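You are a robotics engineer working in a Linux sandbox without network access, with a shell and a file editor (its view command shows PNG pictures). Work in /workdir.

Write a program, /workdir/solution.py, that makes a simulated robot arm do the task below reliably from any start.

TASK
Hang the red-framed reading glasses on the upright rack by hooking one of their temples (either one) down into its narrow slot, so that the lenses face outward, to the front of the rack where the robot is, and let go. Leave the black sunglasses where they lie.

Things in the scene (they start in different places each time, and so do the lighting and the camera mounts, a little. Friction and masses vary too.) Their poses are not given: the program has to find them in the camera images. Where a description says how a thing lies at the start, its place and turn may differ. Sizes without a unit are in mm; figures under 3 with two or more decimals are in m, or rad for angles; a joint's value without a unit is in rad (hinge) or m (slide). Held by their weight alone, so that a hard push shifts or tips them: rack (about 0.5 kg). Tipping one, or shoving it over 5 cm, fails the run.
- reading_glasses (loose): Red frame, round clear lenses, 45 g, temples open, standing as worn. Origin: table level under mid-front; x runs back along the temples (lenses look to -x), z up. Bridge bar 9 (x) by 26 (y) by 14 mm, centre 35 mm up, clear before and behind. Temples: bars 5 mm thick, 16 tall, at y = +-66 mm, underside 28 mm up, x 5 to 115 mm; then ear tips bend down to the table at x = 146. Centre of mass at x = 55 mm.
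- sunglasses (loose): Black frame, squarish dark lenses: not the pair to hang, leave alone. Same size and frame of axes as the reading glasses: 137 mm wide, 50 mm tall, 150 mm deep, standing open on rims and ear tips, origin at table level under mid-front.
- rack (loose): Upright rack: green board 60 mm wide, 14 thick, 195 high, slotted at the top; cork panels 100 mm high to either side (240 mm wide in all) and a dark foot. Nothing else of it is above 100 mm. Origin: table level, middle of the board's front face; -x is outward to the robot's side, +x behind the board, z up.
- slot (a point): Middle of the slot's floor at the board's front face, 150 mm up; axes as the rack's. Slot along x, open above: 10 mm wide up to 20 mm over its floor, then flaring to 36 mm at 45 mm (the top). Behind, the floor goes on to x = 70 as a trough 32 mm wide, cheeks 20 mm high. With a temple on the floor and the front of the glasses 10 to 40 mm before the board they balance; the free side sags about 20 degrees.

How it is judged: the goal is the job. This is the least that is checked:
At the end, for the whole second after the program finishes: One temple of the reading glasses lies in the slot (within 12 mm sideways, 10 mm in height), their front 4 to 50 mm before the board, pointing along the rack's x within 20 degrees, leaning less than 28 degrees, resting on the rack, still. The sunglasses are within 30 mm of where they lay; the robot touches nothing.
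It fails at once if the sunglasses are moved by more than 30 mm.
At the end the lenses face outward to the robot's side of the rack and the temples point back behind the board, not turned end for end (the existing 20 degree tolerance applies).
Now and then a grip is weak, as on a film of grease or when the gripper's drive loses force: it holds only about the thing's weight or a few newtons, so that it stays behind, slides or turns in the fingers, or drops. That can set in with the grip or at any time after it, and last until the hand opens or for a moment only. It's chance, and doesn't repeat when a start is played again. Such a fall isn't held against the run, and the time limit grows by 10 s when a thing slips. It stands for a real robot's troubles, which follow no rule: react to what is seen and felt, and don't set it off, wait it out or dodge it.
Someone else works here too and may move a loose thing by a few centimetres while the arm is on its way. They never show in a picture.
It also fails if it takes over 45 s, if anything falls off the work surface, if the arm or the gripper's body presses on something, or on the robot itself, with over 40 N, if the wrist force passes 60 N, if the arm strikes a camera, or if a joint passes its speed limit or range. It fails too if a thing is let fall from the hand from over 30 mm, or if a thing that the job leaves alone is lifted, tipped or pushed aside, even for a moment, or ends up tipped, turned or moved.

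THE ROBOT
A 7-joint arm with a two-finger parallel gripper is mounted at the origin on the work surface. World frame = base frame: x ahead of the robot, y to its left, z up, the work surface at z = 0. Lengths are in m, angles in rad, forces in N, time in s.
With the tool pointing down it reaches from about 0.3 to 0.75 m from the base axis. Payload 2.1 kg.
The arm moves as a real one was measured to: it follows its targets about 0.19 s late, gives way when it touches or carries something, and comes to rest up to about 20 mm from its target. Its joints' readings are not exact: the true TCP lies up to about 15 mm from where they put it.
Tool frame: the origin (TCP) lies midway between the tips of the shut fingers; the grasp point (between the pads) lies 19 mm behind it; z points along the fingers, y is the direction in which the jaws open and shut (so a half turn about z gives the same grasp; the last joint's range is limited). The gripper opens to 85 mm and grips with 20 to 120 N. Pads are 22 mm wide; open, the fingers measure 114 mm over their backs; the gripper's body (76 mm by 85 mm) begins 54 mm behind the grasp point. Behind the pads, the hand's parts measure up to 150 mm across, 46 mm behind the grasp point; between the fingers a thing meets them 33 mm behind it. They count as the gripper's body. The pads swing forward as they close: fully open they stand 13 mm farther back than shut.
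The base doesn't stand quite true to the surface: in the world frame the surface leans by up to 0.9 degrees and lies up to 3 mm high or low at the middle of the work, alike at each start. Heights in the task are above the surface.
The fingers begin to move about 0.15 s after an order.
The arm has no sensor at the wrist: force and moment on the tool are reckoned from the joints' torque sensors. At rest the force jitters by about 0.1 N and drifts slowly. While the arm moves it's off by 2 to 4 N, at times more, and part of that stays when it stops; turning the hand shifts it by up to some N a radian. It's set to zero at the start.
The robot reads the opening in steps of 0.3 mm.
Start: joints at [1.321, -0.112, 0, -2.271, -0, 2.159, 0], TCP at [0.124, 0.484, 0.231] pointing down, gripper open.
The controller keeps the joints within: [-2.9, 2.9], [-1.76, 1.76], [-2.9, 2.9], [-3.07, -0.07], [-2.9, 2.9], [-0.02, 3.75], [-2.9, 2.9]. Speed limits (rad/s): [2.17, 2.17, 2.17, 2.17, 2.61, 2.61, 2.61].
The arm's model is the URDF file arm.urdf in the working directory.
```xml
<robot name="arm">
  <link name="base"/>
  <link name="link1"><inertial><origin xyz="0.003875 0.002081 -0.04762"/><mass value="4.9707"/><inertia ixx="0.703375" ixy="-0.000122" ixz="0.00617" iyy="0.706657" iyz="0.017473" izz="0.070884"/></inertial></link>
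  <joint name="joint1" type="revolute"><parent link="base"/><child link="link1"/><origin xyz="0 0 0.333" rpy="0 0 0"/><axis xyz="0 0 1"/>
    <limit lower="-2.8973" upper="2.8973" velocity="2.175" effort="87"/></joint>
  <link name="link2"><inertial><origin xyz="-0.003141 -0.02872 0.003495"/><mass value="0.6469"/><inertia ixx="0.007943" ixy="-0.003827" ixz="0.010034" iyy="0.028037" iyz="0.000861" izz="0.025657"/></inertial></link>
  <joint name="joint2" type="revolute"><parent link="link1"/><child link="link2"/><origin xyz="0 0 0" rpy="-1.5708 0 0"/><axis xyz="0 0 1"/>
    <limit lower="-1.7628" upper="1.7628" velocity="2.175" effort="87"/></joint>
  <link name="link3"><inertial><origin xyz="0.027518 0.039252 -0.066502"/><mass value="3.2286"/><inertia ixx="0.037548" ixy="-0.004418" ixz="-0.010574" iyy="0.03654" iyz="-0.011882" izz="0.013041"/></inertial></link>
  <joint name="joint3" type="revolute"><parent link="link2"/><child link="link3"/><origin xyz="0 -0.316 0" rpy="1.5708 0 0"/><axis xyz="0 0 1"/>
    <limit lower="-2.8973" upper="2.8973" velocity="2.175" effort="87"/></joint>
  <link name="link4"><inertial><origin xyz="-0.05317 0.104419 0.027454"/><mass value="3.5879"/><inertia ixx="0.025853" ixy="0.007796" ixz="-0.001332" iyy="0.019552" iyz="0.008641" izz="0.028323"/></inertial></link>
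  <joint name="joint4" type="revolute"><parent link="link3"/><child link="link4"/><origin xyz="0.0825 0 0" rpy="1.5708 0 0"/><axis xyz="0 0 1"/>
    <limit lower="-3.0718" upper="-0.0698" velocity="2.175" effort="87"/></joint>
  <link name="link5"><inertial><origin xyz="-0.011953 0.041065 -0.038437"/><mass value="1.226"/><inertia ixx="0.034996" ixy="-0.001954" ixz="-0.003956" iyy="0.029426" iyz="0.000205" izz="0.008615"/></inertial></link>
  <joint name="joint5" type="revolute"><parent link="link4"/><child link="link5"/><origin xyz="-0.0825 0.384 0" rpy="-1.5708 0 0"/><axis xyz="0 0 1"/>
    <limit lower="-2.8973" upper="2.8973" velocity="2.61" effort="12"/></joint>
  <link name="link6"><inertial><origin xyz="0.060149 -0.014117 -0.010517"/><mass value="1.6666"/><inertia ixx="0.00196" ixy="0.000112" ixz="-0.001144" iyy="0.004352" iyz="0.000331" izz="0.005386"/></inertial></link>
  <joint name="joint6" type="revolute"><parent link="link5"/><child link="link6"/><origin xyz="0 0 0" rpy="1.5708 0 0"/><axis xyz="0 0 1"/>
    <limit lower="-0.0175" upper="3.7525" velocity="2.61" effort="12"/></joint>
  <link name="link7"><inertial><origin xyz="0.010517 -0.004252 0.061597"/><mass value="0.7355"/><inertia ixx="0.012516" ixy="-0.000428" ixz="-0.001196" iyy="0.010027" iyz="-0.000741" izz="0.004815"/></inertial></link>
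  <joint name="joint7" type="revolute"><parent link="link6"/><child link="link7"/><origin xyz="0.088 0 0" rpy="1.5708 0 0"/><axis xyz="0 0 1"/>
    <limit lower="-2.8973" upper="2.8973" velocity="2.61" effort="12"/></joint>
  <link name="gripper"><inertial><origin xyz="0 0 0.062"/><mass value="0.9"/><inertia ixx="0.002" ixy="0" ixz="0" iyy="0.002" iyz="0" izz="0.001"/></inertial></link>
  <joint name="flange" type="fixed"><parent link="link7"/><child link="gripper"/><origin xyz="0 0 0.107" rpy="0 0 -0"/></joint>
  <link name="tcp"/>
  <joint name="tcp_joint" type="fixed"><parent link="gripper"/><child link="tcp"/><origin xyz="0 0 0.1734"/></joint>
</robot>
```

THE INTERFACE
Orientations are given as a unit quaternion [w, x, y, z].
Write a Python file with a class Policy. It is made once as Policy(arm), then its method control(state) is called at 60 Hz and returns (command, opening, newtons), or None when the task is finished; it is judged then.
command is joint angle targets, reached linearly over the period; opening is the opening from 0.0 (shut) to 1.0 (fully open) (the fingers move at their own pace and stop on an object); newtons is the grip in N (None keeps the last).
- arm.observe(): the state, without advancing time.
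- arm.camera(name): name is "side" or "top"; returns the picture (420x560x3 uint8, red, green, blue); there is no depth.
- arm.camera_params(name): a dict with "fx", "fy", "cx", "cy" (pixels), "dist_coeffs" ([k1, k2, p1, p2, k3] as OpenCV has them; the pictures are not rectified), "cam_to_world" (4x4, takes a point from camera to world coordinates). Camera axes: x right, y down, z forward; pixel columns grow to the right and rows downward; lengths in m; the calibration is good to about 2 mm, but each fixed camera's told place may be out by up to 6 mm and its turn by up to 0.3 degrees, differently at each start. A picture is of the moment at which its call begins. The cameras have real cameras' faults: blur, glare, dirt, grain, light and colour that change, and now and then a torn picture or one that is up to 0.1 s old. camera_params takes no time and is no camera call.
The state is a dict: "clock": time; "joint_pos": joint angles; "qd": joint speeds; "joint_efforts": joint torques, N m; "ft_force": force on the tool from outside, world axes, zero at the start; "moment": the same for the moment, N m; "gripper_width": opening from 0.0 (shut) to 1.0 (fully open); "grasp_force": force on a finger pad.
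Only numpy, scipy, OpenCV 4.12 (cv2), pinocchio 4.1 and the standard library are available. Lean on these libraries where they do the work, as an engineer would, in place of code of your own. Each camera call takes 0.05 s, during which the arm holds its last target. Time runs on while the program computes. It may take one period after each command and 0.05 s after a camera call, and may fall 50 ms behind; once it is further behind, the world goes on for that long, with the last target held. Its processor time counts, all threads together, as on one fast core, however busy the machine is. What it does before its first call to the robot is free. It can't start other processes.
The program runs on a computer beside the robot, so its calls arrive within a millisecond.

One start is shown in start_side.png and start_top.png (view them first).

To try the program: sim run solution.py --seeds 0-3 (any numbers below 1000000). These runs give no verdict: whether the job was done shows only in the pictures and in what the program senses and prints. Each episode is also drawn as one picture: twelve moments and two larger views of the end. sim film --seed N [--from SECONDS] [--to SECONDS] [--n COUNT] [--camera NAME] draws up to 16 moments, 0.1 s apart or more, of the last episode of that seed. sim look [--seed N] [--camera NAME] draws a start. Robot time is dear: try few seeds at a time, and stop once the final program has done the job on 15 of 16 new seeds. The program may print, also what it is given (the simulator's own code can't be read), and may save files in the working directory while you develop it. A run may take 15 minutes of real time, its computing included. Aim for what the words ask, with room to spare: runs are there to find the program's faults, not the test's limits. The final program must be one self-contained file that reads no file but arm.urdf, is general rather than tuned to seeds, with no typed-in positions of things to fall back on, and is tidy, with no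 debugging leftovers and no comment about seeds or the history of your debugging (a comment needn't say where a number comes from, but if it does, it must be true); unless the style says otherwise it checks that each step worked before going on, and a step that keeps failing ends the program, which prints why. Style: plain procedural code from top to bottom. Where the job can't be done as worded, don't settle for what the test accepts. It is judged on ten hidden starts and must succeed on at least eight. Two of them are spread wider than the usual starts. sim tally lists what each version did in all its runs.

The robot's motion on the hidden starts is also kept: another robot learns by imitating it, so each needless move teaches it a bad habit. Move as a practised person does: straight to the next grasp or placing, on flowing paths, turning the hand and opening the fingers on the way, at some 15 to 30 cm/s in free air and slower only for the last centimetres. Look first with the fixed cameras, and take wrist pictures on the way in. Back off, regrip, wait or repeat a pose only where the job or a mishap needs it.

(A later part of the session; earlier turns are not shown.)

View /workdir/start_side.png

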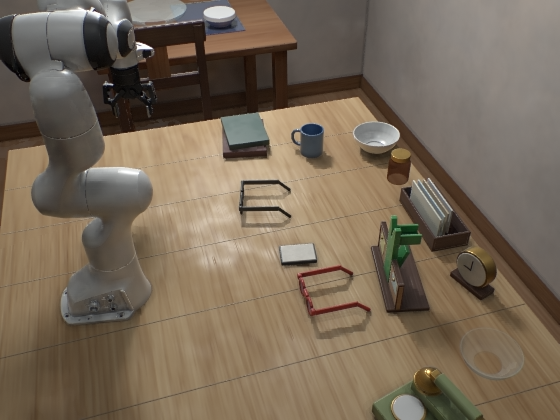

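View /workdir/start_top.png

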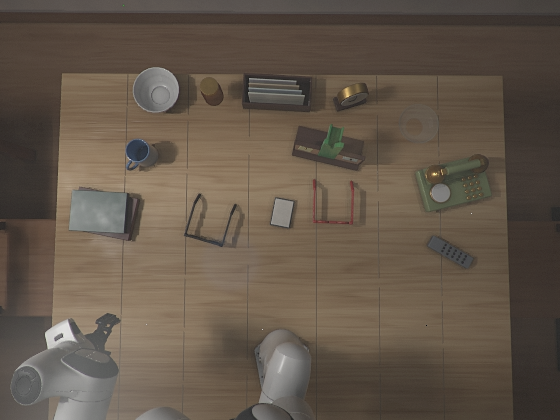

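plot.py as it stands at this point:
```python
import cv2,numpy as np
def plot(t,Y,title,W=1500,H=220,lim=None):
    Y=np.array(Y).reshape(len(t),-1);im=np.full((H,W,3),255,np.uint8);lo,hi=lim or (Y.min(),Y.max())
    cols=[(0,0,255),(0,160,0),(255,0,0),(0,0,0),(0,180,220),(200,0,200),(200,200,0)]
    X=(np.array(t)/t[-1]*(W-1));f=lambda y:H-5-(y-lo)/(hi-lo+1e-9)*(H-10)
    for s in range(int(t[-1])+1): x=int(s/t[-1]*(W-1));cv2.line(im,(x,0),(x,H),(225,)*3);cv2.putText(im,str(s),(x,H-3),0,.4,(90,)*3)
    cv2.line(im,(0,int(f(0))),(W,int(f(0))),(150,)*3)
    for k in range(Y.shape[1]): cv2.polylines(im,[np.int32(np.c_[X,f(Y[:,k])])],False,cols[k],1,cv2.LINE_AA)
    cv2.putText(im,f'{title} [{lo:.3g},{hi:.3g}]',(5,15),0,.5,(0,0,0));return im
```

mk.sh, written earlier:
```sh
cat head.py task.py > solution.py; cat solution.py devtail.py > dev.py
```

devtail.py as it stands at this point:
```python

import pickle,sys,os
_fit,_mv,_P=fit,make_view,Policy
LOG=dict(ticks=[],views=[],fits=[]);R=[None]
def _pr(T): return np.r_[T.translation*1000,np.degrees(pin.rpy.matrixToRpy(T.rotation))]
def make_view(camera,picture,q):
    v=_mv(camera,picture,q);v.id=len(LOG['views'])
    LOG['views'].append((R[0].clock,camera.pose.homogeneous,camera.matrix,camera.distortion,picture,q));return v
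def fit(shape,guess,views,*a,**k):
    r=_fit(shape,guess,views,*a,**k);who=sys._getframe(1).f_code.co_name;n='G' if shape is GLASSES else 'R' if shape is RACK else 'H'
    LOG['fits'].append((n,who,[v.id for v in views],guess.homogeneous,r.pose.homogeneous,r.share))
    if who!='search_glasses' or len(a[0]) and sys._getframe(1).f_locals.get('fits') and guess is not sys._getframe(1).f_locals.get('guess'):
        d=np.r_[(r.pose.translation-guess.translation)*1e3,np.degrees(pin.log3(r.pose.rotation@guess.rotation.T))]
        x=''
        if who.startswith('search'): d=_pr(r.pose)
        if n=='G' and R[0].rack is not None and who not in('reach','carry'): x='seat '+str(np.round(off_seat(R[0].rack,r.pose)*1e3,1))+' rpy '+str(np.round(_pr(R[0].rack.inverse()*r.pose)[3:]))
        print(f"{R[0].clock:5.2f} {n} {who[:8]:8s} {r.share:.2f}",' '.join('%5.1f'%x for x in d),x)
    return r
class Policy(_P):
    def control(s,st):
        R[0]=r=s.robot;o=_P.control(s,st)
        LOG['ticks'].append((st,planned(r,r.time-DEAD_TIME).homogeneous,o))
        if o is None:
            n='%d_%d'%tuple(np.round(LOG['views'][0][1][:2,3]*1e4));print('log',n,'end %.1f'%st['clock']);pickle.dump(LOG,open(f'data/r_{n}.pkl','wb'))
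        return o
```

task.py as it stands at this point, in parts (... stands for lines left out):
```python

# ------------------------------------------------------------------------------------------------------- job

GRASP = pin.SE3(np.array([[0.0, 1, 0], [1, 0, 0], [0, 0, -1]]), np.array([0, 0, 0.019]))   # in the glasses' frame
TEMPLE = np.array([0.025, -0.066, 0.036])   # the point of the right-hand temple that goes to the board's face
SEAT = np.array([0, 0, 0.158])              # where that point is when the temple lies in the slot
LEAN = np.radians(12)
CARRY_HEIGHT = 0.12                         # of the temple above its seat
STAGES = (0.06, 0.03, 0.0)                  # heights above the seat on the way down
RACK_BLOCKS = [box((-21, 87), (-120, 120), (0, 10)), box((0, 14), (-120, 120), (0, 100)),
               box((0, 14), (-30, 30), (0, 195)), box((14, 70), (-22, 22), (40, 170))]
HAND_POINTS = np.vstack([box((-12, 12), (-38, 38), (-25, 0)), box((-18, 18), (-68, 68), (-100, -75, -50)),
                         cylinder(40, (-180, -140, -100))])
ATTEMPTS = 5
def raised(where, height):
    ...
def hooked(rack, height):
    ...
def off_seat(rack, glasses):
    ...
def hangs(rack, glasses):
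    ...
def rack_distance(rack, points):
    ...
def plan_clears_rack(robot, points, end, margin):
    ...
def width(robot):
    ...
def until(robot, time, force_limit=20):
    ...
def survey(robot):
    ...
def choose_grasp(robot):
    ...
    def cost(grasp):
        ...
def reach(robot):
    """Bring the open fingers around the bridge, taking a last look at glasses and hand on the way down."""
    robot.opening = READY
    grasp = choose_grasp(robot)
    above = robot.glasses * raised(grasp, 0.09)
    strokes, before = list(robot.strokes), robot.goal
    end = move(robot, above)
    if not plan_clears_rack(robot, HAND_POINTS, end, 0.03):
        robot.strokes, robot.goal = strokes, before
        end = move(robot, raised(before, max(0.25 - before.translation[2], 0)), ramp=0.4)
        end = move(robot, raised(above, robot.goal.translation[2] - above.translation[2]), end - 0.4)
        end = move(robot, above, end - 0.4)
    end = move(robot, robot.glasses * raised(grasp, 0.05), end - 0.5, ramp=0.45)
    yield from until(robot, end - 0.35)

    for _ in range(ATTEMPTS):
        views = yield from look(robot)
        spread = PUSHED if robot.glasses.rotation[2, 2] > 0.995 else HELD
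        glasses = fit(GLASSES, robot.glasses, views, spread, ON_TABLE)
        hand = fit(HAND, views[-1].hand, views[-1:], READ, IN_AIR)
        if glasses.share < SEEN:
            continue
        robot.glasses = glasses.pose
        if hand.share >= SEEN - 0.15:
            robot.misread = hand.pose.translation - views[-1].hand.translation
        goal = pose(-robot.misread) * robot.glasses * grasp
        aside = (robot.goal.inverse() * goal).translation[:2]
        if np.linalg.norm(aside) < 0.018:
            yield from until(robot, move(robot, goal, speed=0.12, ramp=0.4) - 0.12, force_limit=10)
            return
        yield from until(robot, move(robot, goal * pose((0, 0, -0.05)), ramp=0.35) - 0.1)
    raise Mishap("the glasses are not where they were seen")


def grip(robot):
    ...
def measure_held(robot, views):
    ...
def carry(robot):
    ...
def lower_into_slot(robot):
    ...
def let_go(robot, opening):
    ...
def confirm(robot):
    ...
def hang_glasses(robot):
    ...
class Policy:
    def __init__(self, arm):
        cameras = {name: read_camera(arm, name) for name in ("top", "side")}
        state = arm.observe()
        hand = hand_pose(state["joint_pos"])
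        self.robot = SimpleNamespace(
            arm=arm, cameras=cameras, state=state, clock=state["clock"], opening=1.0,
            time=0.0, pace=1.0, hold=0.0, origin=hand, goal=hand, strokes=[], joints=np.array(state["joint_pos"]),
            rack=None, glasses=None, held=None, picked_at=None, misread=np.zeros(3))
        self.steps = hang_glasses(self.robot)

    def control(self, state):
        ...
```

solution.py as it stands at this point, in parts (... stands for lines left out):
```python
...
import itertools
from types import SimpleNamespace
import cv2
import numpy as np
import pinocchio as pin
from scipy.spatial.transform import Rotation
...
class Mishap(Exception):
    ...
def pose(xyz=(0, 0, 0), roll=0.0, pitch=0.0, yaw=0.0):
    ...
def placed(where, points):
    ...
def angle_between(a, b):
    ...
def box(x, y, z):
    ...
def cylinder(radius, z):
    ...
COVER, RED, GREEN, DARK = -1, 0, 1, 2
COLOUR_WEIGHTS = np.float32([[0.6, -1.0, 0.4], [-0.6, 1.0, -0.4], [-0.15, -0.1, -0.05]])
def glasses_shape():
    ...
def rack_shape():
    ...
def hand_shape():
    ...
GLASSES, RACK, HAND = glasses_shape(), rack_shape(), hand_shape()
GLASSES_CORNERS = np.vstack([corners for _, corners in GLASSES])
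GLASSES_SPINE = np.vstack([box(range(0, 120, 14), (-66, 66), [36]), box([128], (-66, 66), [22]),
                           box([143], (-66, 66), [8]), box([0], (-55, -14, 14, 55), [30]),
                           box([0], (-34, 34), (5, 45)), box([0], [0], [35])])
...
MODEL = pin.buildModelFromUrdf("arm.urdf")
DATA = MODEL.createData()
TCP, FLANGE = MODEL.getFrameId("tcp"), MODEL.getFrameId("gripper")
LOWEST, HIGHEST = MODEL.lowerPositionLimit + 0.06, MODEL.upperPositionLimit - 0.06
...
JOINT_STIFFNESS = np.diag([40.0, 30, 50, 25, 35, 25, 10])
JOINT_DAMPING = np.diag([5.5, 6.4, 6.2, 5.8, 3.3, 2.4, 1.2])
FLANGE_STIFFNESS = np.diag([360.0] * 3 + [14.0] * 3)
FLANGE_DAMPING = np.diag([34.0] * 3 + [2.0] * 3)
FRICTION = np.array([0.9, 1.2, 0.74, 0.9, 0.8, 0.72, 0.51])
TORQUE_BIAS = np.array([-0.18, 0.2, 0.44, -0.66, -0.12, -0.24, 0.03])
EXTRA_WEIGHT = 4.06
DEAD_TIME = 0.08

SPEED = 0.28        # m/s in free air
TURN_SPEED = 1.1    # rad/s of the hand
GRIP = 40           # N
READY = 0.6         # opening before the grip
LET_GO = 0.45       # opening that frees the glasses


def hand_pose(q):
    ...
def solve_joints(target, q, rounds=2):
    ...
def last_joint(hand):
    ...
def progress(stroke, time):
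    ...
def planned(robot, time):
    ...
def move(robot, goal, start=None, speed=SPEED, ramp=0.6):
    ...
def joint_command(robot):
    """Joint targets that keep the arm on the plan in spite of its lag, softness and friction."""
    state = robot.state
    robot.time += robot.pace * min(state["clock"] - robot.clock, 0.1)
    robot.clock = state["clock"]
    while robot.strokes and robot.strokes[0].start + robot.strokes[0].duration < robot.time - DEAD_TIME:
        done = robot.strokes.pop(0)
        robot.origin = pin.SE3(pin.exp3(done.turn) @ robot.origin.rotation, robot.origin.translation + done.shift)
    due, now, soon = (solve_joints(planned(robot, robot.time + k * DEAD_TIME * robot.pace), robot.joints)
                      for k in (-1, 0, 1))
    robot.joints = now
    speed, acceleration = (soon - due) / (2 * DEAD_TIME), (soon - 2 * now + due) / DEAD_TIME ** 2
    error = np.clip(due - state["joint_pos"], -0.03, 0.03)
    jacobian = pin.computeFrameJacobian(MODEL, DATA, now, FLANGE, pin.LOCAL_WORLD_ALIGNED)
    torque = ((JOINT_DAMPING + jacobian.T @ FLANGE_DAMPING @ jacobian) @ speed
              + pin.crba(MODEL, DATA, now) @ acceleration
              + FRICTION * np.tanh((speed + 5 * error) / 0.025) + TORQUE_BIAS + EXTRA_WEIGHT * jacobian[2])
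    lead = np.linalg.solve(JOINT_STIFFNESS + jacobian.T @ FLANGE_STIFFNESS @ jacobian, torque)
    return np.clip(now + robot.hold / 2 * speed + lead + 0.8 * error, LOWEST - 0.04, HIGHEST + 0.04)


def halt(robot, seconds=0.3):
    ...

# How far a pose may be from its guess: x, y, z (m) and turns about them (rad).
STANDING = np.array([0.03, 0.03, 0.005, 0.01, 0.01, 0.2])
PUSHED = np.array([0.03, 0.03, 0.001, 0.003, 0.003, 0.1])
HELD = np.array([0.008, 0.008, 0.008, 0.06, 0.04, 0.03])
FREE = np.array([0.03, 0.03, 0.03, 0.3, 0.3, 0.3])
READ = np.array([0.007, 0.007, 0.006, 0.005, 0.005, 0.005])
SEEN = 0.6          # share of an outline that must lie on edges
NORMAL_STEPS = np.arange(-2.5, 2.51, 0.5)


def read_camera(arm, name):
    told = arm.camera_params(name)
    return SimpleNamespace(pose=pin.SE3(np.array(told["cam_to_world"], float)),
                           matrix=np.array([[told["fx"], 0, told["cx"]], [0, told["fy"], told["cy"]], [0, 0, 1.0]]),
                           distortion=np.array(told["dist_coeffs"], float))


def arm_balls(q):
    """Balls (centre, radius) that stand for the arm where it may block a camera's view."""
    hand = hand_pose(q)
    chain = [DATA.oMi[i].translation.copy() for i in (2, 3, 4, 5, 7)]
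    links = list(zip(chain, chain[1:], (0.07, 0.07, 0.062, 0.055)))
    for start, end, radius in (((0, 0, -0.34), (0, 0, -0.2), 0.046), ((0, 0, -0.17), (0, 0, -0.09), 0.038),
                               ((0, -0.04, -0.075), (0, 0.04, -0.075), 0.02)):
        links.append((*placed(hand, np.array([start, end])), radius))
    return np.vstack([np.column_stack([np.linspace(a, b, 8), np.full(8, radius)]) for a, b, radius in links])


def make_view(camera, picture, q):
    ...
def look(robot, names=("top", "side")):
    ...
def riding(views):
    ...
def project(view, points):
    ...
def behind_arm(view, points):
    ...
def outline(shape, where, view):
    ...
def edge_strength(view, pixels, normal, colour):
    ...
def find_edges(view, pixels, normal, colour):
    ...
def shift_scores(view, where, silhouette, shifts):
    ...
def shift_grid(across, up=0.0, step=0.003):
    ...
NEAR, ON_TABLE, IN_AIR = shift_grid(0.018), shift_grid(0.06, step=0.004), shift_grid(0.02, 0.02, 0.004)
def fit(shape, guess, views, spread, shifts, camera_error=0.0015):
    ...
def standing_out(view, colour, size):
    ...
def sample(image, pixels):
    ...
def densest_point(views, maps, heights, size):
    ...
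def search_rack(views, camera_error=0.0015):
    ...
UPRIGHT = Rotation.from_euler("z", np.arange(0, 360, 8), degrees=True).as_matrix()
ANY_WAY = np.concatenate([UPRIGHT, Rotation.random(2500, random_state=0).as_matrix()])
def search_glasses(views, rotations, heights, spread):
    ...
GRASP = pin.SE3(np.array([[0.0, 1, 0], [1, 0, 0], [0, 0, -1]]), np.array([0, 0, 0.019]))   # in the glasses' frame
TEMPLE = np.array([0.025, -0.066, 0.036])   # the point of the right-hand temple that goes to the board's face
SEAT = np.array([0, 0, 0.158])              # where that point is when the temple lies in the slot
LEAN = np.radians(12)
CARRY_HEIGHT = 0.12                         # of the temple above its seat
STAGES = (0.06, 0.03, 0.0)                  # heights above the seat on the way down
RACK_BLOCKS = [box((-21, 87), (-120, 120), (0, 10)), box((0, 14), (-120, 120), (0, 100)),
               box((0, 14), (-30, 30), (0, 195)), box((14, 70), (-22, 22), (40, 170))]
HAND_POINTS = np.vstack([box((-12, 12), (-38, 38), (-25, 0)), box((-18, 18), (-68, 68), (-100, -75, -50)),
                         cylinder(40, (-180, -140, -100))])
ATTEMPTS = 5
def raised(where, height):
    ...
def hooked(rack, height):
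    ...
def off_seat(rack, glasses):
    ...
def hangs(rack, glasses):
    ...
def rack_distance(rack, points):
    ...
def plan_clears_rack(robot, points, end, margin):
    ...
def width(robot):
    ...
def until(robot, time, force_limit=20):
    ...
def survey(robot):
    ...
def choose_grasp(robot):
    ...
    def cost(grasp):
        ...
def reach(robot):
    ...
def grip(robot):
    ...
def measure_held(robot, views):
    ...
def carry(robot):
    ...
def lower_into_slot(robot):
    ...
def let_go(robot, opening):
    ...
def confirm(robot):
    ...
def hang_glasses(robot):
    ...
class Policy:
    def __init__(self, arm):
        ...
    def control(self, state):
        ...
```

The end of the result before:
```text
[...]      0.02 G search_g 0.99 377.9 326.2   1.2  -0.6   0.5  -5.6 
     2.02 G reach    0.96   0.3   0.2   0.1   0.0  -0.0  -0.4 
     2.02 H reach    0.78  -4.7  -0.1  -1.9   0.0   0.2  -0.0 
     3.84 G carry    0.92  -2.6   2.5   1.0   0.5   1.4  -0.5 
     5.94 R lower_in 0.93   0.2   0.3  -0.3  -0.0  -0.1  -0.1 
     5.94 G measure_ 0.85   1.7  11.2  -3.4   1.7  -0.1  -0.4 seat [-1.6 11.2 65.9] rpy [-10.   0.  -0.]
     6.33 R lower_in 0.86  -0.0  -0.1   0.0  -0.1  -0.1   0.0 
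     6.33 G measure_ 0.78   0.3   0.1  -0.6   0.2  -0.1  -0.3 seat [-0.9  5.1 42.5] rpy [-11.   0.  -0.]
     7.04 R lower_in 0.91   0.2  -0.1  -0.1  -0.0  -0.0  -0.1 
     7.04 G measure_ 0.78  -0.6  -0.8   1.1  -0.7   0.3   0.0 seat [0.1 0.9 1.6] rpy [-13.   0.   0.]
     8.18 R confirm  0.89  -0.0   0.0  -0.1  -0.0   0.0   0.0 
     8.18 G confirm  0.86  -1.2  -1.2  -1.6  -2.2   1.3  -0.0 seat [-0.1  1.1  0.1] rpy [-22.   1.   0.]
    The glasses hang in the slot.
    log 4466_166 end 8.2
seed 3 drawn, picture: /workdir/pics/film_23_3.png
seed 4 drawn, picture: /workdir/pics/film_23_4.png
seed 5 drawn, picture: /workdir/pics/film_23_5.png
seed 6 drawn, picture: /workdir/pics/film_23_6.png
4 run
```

```bash
cd /workdir; cat > v3.py <<'E'
from solution import *
from plot import plot
import pickle,sys
def load(n):
    L=pickle.load(open(f'data/r_{n}.pkl','rb'))
    L['V']=lambda i:make_view(SimpleNamespace(pose=pin.SE3(L['views'][i][1]),matrix=L['views'][i][2],distortion=L['views'][i][3]),L['views'][i][4],L['views'][i][5])
    return L
def curves(n):
    T=load(n)['ticks'];t=np.array([x[0]['clock'] for x in T]);P=np.array([hand_pose(x[0]['joint_pos']).translation for x in T]);R=np.array([x[1][:3,3] for x in T])
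    V=np.gradient(P,t,axis=0)
    return [plot(t,(P-R)*1e3,n+' err',lim=(-5,5),H=130),plot(t,np.c_[V,np.linalg.norm(V,axis=1)],'vel',H=170),plot(t,[np.r_[x[0]['ft_force'],x[0]['grasp_force']/10,min(x[0]['gripper_width']*85,20)/2] for x in T],'F, grip/10, width/2',H=130)]
def overlays(n,skip=('search_glasses','search_rack'),S=300):
    L=load(n);cells={}
    for nm,who,ids,g,p,sh in L['fits']:
        if who in skip: continue
        V=[L['V'](i) for i in ids];W=riding(V) if who in('carry','measure_held') else V
        for i,v in zip(ids,W):
            shape=dict(G=GLASSES,R=RACK,H=HAND)[nm];pts=outline(shape,pin.SE3(p),v)[0]
            cells.setdefault(i,[]).append((nm,project(v,placed(pin.SE3(p),pts))[0] if len(pts) else np.zeros((0,2)),project(v,placed(pin.SE3(p),np.array([[.05,0,.03 if nm=='G' else .15]])))[0][0]))
    rows=[[],[]]
    for i,c in cells.items():
        ctr=([x[2] for x in c if x[0]=='G']or[c[0][2]])[0];f=S/(110 if i%2 else 80);M=np.float32([[f,0,S/2-f*ctr[0]],[0,f,S/2-f*ctr[1]]])
        im=cv2.warpAffine(L['views'][i][4][...,::-1].copy(),M,(S,S),flags=cv2.INTER_CUBIC)
        for nm,px,_ in c:
            for p in px: cv2.circle(im,tuple(np.int32((p*f+M[:,2])*16)),10,(255,255,0) if nm=='G' else (0,255,255),-1,cv2.LINE_AA,4)
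        rows[i%2].append(im)
    return np.vstack([np.hstack((r+[np.zeros((S,S,3),np.uint8)]*6)[:6]) for r in rows])
if __name__=='__main__':
    cv2.imwrite('pics/z.png',np.vstack(sum([curves(n) for n in sys.argv[1:]],[])))
    cv2.imwrite('pics/z2.png',np.vstack([overlays(n) for n in sys.argv[1:]]))
E
python3 v3.py 4341_310 4106_177 4466_166
```

View /workdir/pics/z.png

View /workdir/pics/z2.png

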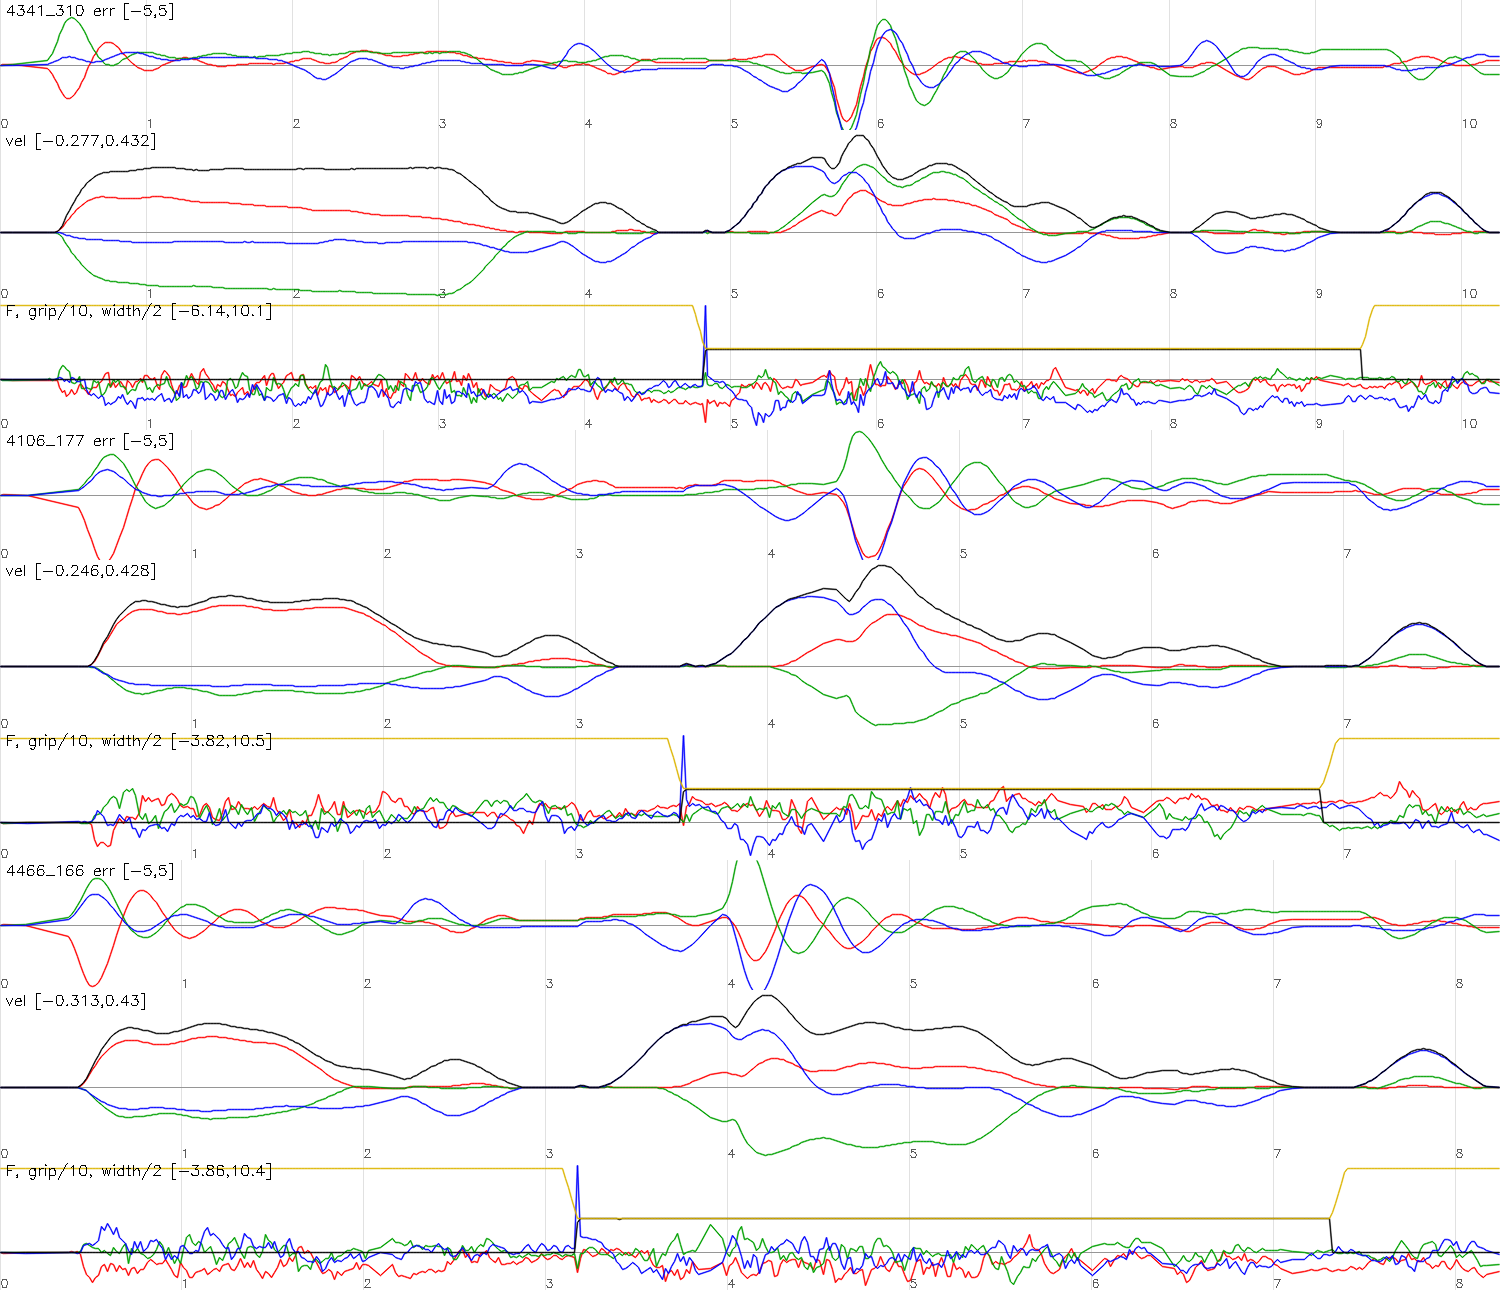

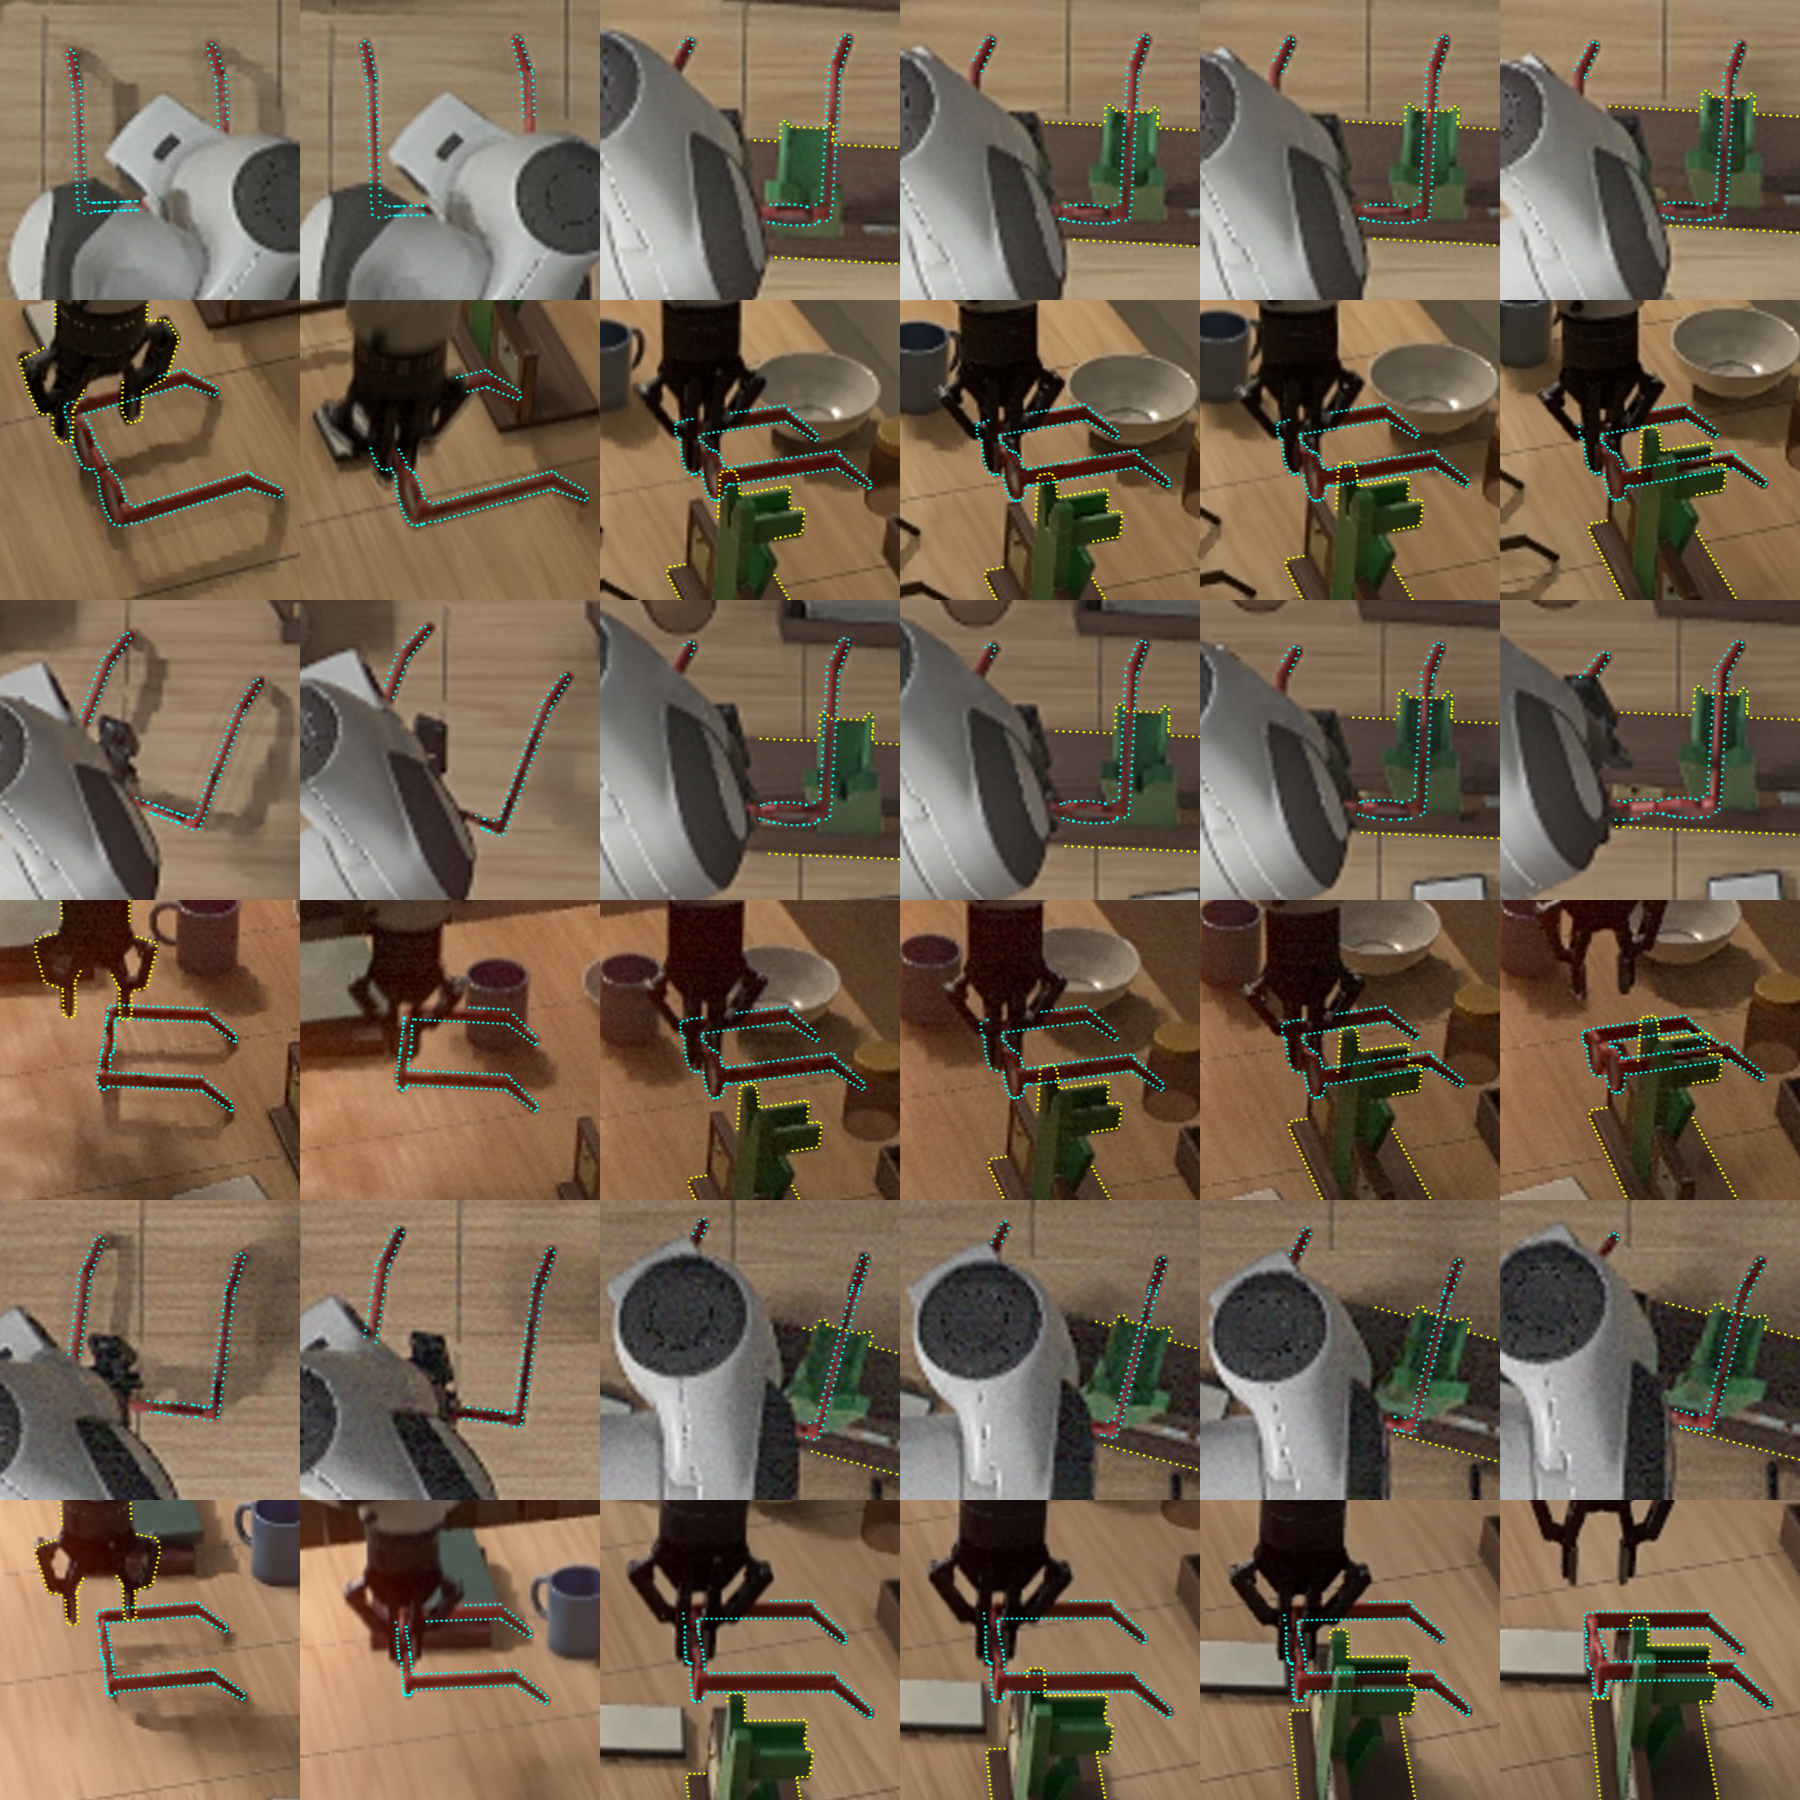

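```bash
cd /workdir; python3 - <<'E'
s=open('head.py').read()
a=s.index('def arm_balls');b=s.index('def make_view')
s=s[:a]+'''# Rods that stand for the arm where it may block a view: joint frame, the two ends in it, radius.
ARM_RODS = [(2, (0, 0, 0), (0, -0.316, 0), 0.065), (4, (0, 0, -0.05), (0, 0, 0.05), 0.065),
            (4, (0, 0, 0), (-0.0825, 0.12, 0), 0.062), (5, (0, 0, -0.26), (0, 0.07, -0.05), 0.05),
            (5, (0, -0.01, 0), (0, 0.08, 0), 0.052), (6, (0, 0, 0), (0.088, 0, 0), 0.048),
            (7, (0, 0, -0.025), (0, 0, 0.08), 0.045), (7, (0, 0, 0.08), (0.045, 0.045, 0.08), 0.028),
            (7, (0, 0, 0.11), (0, 0, 0.19), 0.038), (7, (0, -0.04, 0.205), (0, 0.04, 0.205), 0.02)]


def arm_balls(q):
    pin.forwardKinematics(MODEL, DATA, q)
    return np.vstack([np.column_stack([placed(DATA.oMi[joint], np.linspace(a, b, 6)), np.full(6, radius)])
                      for joint, a, b, radius in ARM_RODS])


'''+s[b:]
s=s.replace("SEEN = 0.6 ","SEEN = 0.5 ").replace("SPEED = 0.28 ","SPEED = 0.27 ")
s=s.replace("    state = robot.state\n    robot.time +=","    state = robot.state = robot.arm.observe()\n    robot.time +=")
open('head.py','w').write(s)

s=open('task.py').read()
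a=s.index('def reach');b=s.index('class Policy')
s=s[:a]+'''def travel(robot, goal, points):
    """Plan a way to a goal: straight if some points of the hand's frame clear the rack, else over the top of it."""
    strokes, before = list(robot.strokes), robot.goal
    end = move(robot, goal)
    if plan_clears_rack(robot, points, end, 0.03):
        return end
    robot.strokes, robot.goal = strokes, before
    rise = max(0.22 - placed(before, points)[:, 2].min(), 0)
    end = move(robot, raised(before, rise), ramp=0.4) if rise else robot.time
    end = move(robot, raised(goal, robot.goal.translation[2] - goal.translation[2]), end - 0.4)
    return move(robot, goal, end - 0.4)


def track_rack(robot, views):
    """Update the rack's pose. Returns whether it was seen."""
    rack = fit(RACK, robot.rack, views, PUSHED, ON_TABLE)
    if rack.share >= SEEN:
        robot.rack = rack.pose
    return rack.share >= SEEN


def track_glasses(robot, views):
    """Update the pose of the glasses where they lie. Returns whether they were seen."""
    glasses = fit(GLASSES, robot.glasses, views, PUSHED, ON_TABLE)
    if glasses.share >= SEEN:
        robot.glasses = glasses.pose
    return glasses.share >= SEEN


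def reach(robot):
    """Bring the open fingers around the bridge, looking again at the glasses, and at the hand, on the way."""
    robot.opening = READY
    grasp = choose_grasp(robot)

    def back_by(distance):
        return pose(-robot.misread) * robot.glasses * raised(grasp, distance)

    end = robot.time
    if np.linalg.norm(robot.goal.translation - back_by(0.05).translation) > 0.06:
        end = travel(robot, back_by(0.09), HAND_POINTS)
        if end - robot.time > 1.5:
            yield from until(robot, end - 1.0)
            track_glasses(robot, (yield from look(robot)))
            move(robot, back_by(0.09), ramp=0.4)
    yield from until(robot, move(robot, back_by(0.05), end - 0.5, ramp=0.45) - 0.45)

    for _ in range(ATTEMPTS):
        views = yield from look(robot)
        if not track_glasses(robot, views):
            continue
        hand = fit(HAND, views[-1].hand, views[-1:], READ, IN_AIR)
        if hand.share >= SEEN:
            robot.misread = hand.pose.translation - views[-1].hand.translation
        if np.linalg.norm((robot.goal.inverse() * back_by(0)).translation[:2]) < 0.02:
            yield from until(robot, move(robot, back_by(0), speed=0.12, ramp=0.4) - 0.15, force_limit=10)
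            return
        yield from until(robot, move(robot, back_by(0.05), ramp=0.35) - 0.25)
    raise Mishap("the glasses are not where they were seen")


def grip(robot):
    robot.opening = 0.0
    end, firm = robot.time + 0.8, 0
    while firm < 3 and robot.time < end:
        firm = firm + 1 if robot.state["grasp_force"] > GRIP / 2 else 0
        yield
    if not 0.005 < width(robot) < 0.014:
        raise Mishap(f"the fingers closed to {width(robot) * 1000:.0f} mm, which is not the bridge")
    if firm < 3:
        raise Mishap("the grip is weak")
    robot.held = hand_pose(robot.state["joint_pos"]).inverse() * robot.glasses
    robot.gripped_at = robot.goal


def track_held(robot, views):
    """How the glasses sit in the hand, or None if they are not seen about where they were in it."""
    glasses = fit(GLASSES, views[-1].hand * robot.held, riding(views), HELD, IN_AIR)
    return views[-1].hand.inverse() * glasses.pose if glasses.share >= SEEN else None


def holding_over(robot, height):
    """Pose of the hand that holds the temple at a height above its seat."""
    return hooked(robot.rack, height) * robot.held.inverse()


def carry(robot):
    """Lift the glasses and swing them over the rack, setting off sideways as early as the rack allows."""
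    goal, start = holding_over(robot, CARRY_HEIGHT), robot.time
    lifted = move(robot, raised(robot.goal, goal.translation[2] - robot.goal.translation[2]), speed=0.23, ramp=0.5)
    strokes, before = list(robot.strokes), robot.goal
    for set_off in np.arange(start + 0.4, lifted + 0.15, 0.15):
        robot.strokes, robot.goal = list(strokes), before
        end = max(move(robot, goal, set_off, speed=0.25, ramp=0.7), lifted)
        if plan_clears_rack(robot, placed(robot.held, GLASSES_SPINE), end, 0.035):
            break

    for moment in np.linspace(start + 0.55, end - 0.7, max(round((end - start - 0.55) / 0.7), 2)):
        yield from until(robot, moment)
        for _ in range(2):
            views = yield from look(robot)
            held = track_held(robot, views)
            if held is not None and angle_between(held, robot.held) < np.radians(10):
                break
        else:
            raise Mishap("the glasses have moved in the fingers")
    track_rack(robot, views)
    move(robot, holding_over(robot, CARRY_HEIGHT), ramp=0.35)
    end = move(robot, holding_over(robot, STAGES[0]), end - 0.5, ramp=0.45)
    yield from until(robot, end - 0.38)


def lower_into_slot(robot):
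    """Lower the temple in stages, aiming each by a fresh look at both the rack and the glasses."""
    stage, unseen = 0, 0
    for _ in range(12):
        views = yield from look(robot)
        held = track_held(robot, views)
        if not track_rack(robot, views) or held is None:
            unseen += 1
            if unseen == 3:
                raise Mishap("the glasses or the rack are out of sight at the slot")
            continue
        robot.held, unseen = held, 0
        if stage == 2 and hangs(robot.rack, views[-1].hand * held):
            return
        if angle_between(holding_over(robot, 0), hooked(robot.rack, 0) * robot.gripped_at_grasp) > np.radians(25):
            raise Mishap("the glasses have turned in the fingers")
        miss = abs(off_seat(robot.rack, robot.goal * held)[1])
        if miss < (0.018, 0.006, 0.006)[stage]:
            stage = min(stage + 1, 2)
        else:
            stage = min(stage, 1 if miss < 0.012 else 0)
        end = move(robot, holding_over(robot, STAGES[stage]), speed=0.1, ramp=0.38)
        yield from until(robot, end - (0.25, 0.42, 0.1)[stage], force_limit=10)
    raise Mishap("the temple could not be brought into the slot")


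def let_go(robot):
    """Open the fingers and draw them back along their length."""
    robot.held, robot.opening = None, LET_GO
    yield from until(robot, move(robot, robot.goal * pose((0, 0, -0.07)), robot.time + 0.22, ramp=0.4) - 0.1)


def seen_hanging(robot):
    for _ in range(2):
        views = yield from look(robot)
        track_rack(robot, views)
        glasses = fit(GLASSES, robot.rack * pose(SEAT, roll=-SAG) * pose(-TEMPLE), views, HELD, IN_AIR)
        if glasses.share >= SEEN and hangs(robot.rack, glasses.pose):
            return True
    return False


def set_down(robot):
    """Take the glasses back to where they were picked up."""
    points = np.vstack([HAND_POINTS, placed(robot.held, GLASSES_SPINE)])
    height = min(robot.goal.translation[2] - robot.gripped_at.translation[2], 0.06)
    end = travel(robot, raised(robot.gripped_at, height), points)
    end = move(robot, raised(robot.gripped_at, 0.002), end - 0.5, speed=0.1, ramp=0.4)
    try:
        yield from until(robot, end, force_limit=12)
    except Mishap:
        yield from halt(robot, 0.2)


def find_again(robot):
    """Open the hand and find the glasses wherever they have come to rest, moving out of the way if need be."""
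    robot.held, robot.opening = None, READY
    yield from until(robot, robot.time + 0.45)
    for attempt in range(3):
        views = yield from look(robot)
        track_rack(robot, views)
        found = [fit(GLASSES, robot.glasses, views, STANDING, ON_TABLE),
                 search_glasses(views, UPRIGHT, [GLASSES_SPINE[:, 2].mean()], STANDING)]
        if max(glasses.share for glasses in found) < 0.8:
            found.append(search_glasses(views, ANY_WAY, np.arange(0.02, 0.2, 0.02), FREE))
        glasses = max(found, key=lambda glasses: glasses.score)
        if glasses.share > (0.7, 0.6, SEEN)[attempt]:
            robot.glasses = glasses.pose
            return
        if attempt == 0:
            aside = pose((0.36, 0.3, 0.27)) * pin.SE3(GRASP.rotation, np.zeros(3))
            end = move(robot, robot.goal * pose((0, 0, -0.06)), ramp=0.4)
            yield from until(robot, end - 0.3)
            yield from until(robot, travel(robot, aside, HAND_POINTS))
    raise Mishap("the glasses can't be found")


def hang_glasses(robot):
    try:
        yield from survey(robot)
        for _ in range(ATTEMPTS):
            try:
                yield from reach(robot)
                yield from grip(robot)
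                yield from carry(robot)
                yield from lower_into_slot(robot)
                yield from let_go(robot)
                if (yield from seen_hanging(robot)):
                    print("The glasses hang in the slot.")
                    return
                raise Mishap("the glasses did not stay in the slot")
            except Mishap as why:
                print(f"At {robot.clock:.1f} s {why}.")
            yield from halt(robot)
            if robot.held is not None and width(robot) > 0.003:
                yield from set_down(robot)
            yield from find_again(robot)
            if hangs(robot.rack, robot.glasses):
                yield from let_go(robot)
                return
            if robot.glasses.rotation[2, 2] < 0.7:
                raise Mishap("the glasses lie so that their bridge can't be gripped from above")
        raise Mishap("too many attempts have failed")
    except Mishap as why:
        print(f"Giving up: {why}.")
        yield from halt(robot)


'''+s[b:]
s=s.replace("picked_at=None","gripped_at=None").replace("LEAN = np.radians(12)","LEAN, SAG = np.radians(12), np.radians(21)")
s=s.replace("    grasp = choose_grasp(robot)\n","    grasp = robot.grasp = choose_grasp(robot)\n").replace("angle_between(holding_over(robot, 0), hooked(robot.rack, 0) * robot.gripped_at_grasp)","angle_between(held.inverse(), robot.grasp)")
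open('task.py','w').write(s)
E
sed -i "s/who not in('reach','carry')/who not in('track_glasses',)/; s/who\[:8\]:8s/who[:10]:10s/" devtail.py; sed -i "s/('carry','measure_held')/('carry','measure_held','track_held')/" v3.py; sh mk.sh
cat > v4.py <<'E'
from v3 import *
ims=[]
for n,ids in(('4341_310',(2,6)),('4106_177',(2,6)),('4466_166',(4,6))):
    L=load(n)
    for i in ids:
        v=L['V'](i);im=cv2.resize(L['views'][i][4][...,::-1],None,fx=2,fy=2)
        px=project(v,v.balls[:,:3].copy())[0];z=placed(v.pose.inverse(),v.balls[:,:3])[:,2];m=np.zeros(im.shape[:2],np.uint8)
        for p,r in zip(px,v.balls[:,3]/z*361): cv2.circle(m,tuple(np.int32(p*2)),int(r*2),255,-1)
        im[cv2.Canny(m,50,100)>0]=(0,255,255);ims.append(im[140:640,300:850])
cv2.imwrite('pics/z.png',np.vstack([np.hstack(ims[:3]),np.hstack(ims[3:])]))
E
python3 v4.py
```

View /workdir/pics/z.png

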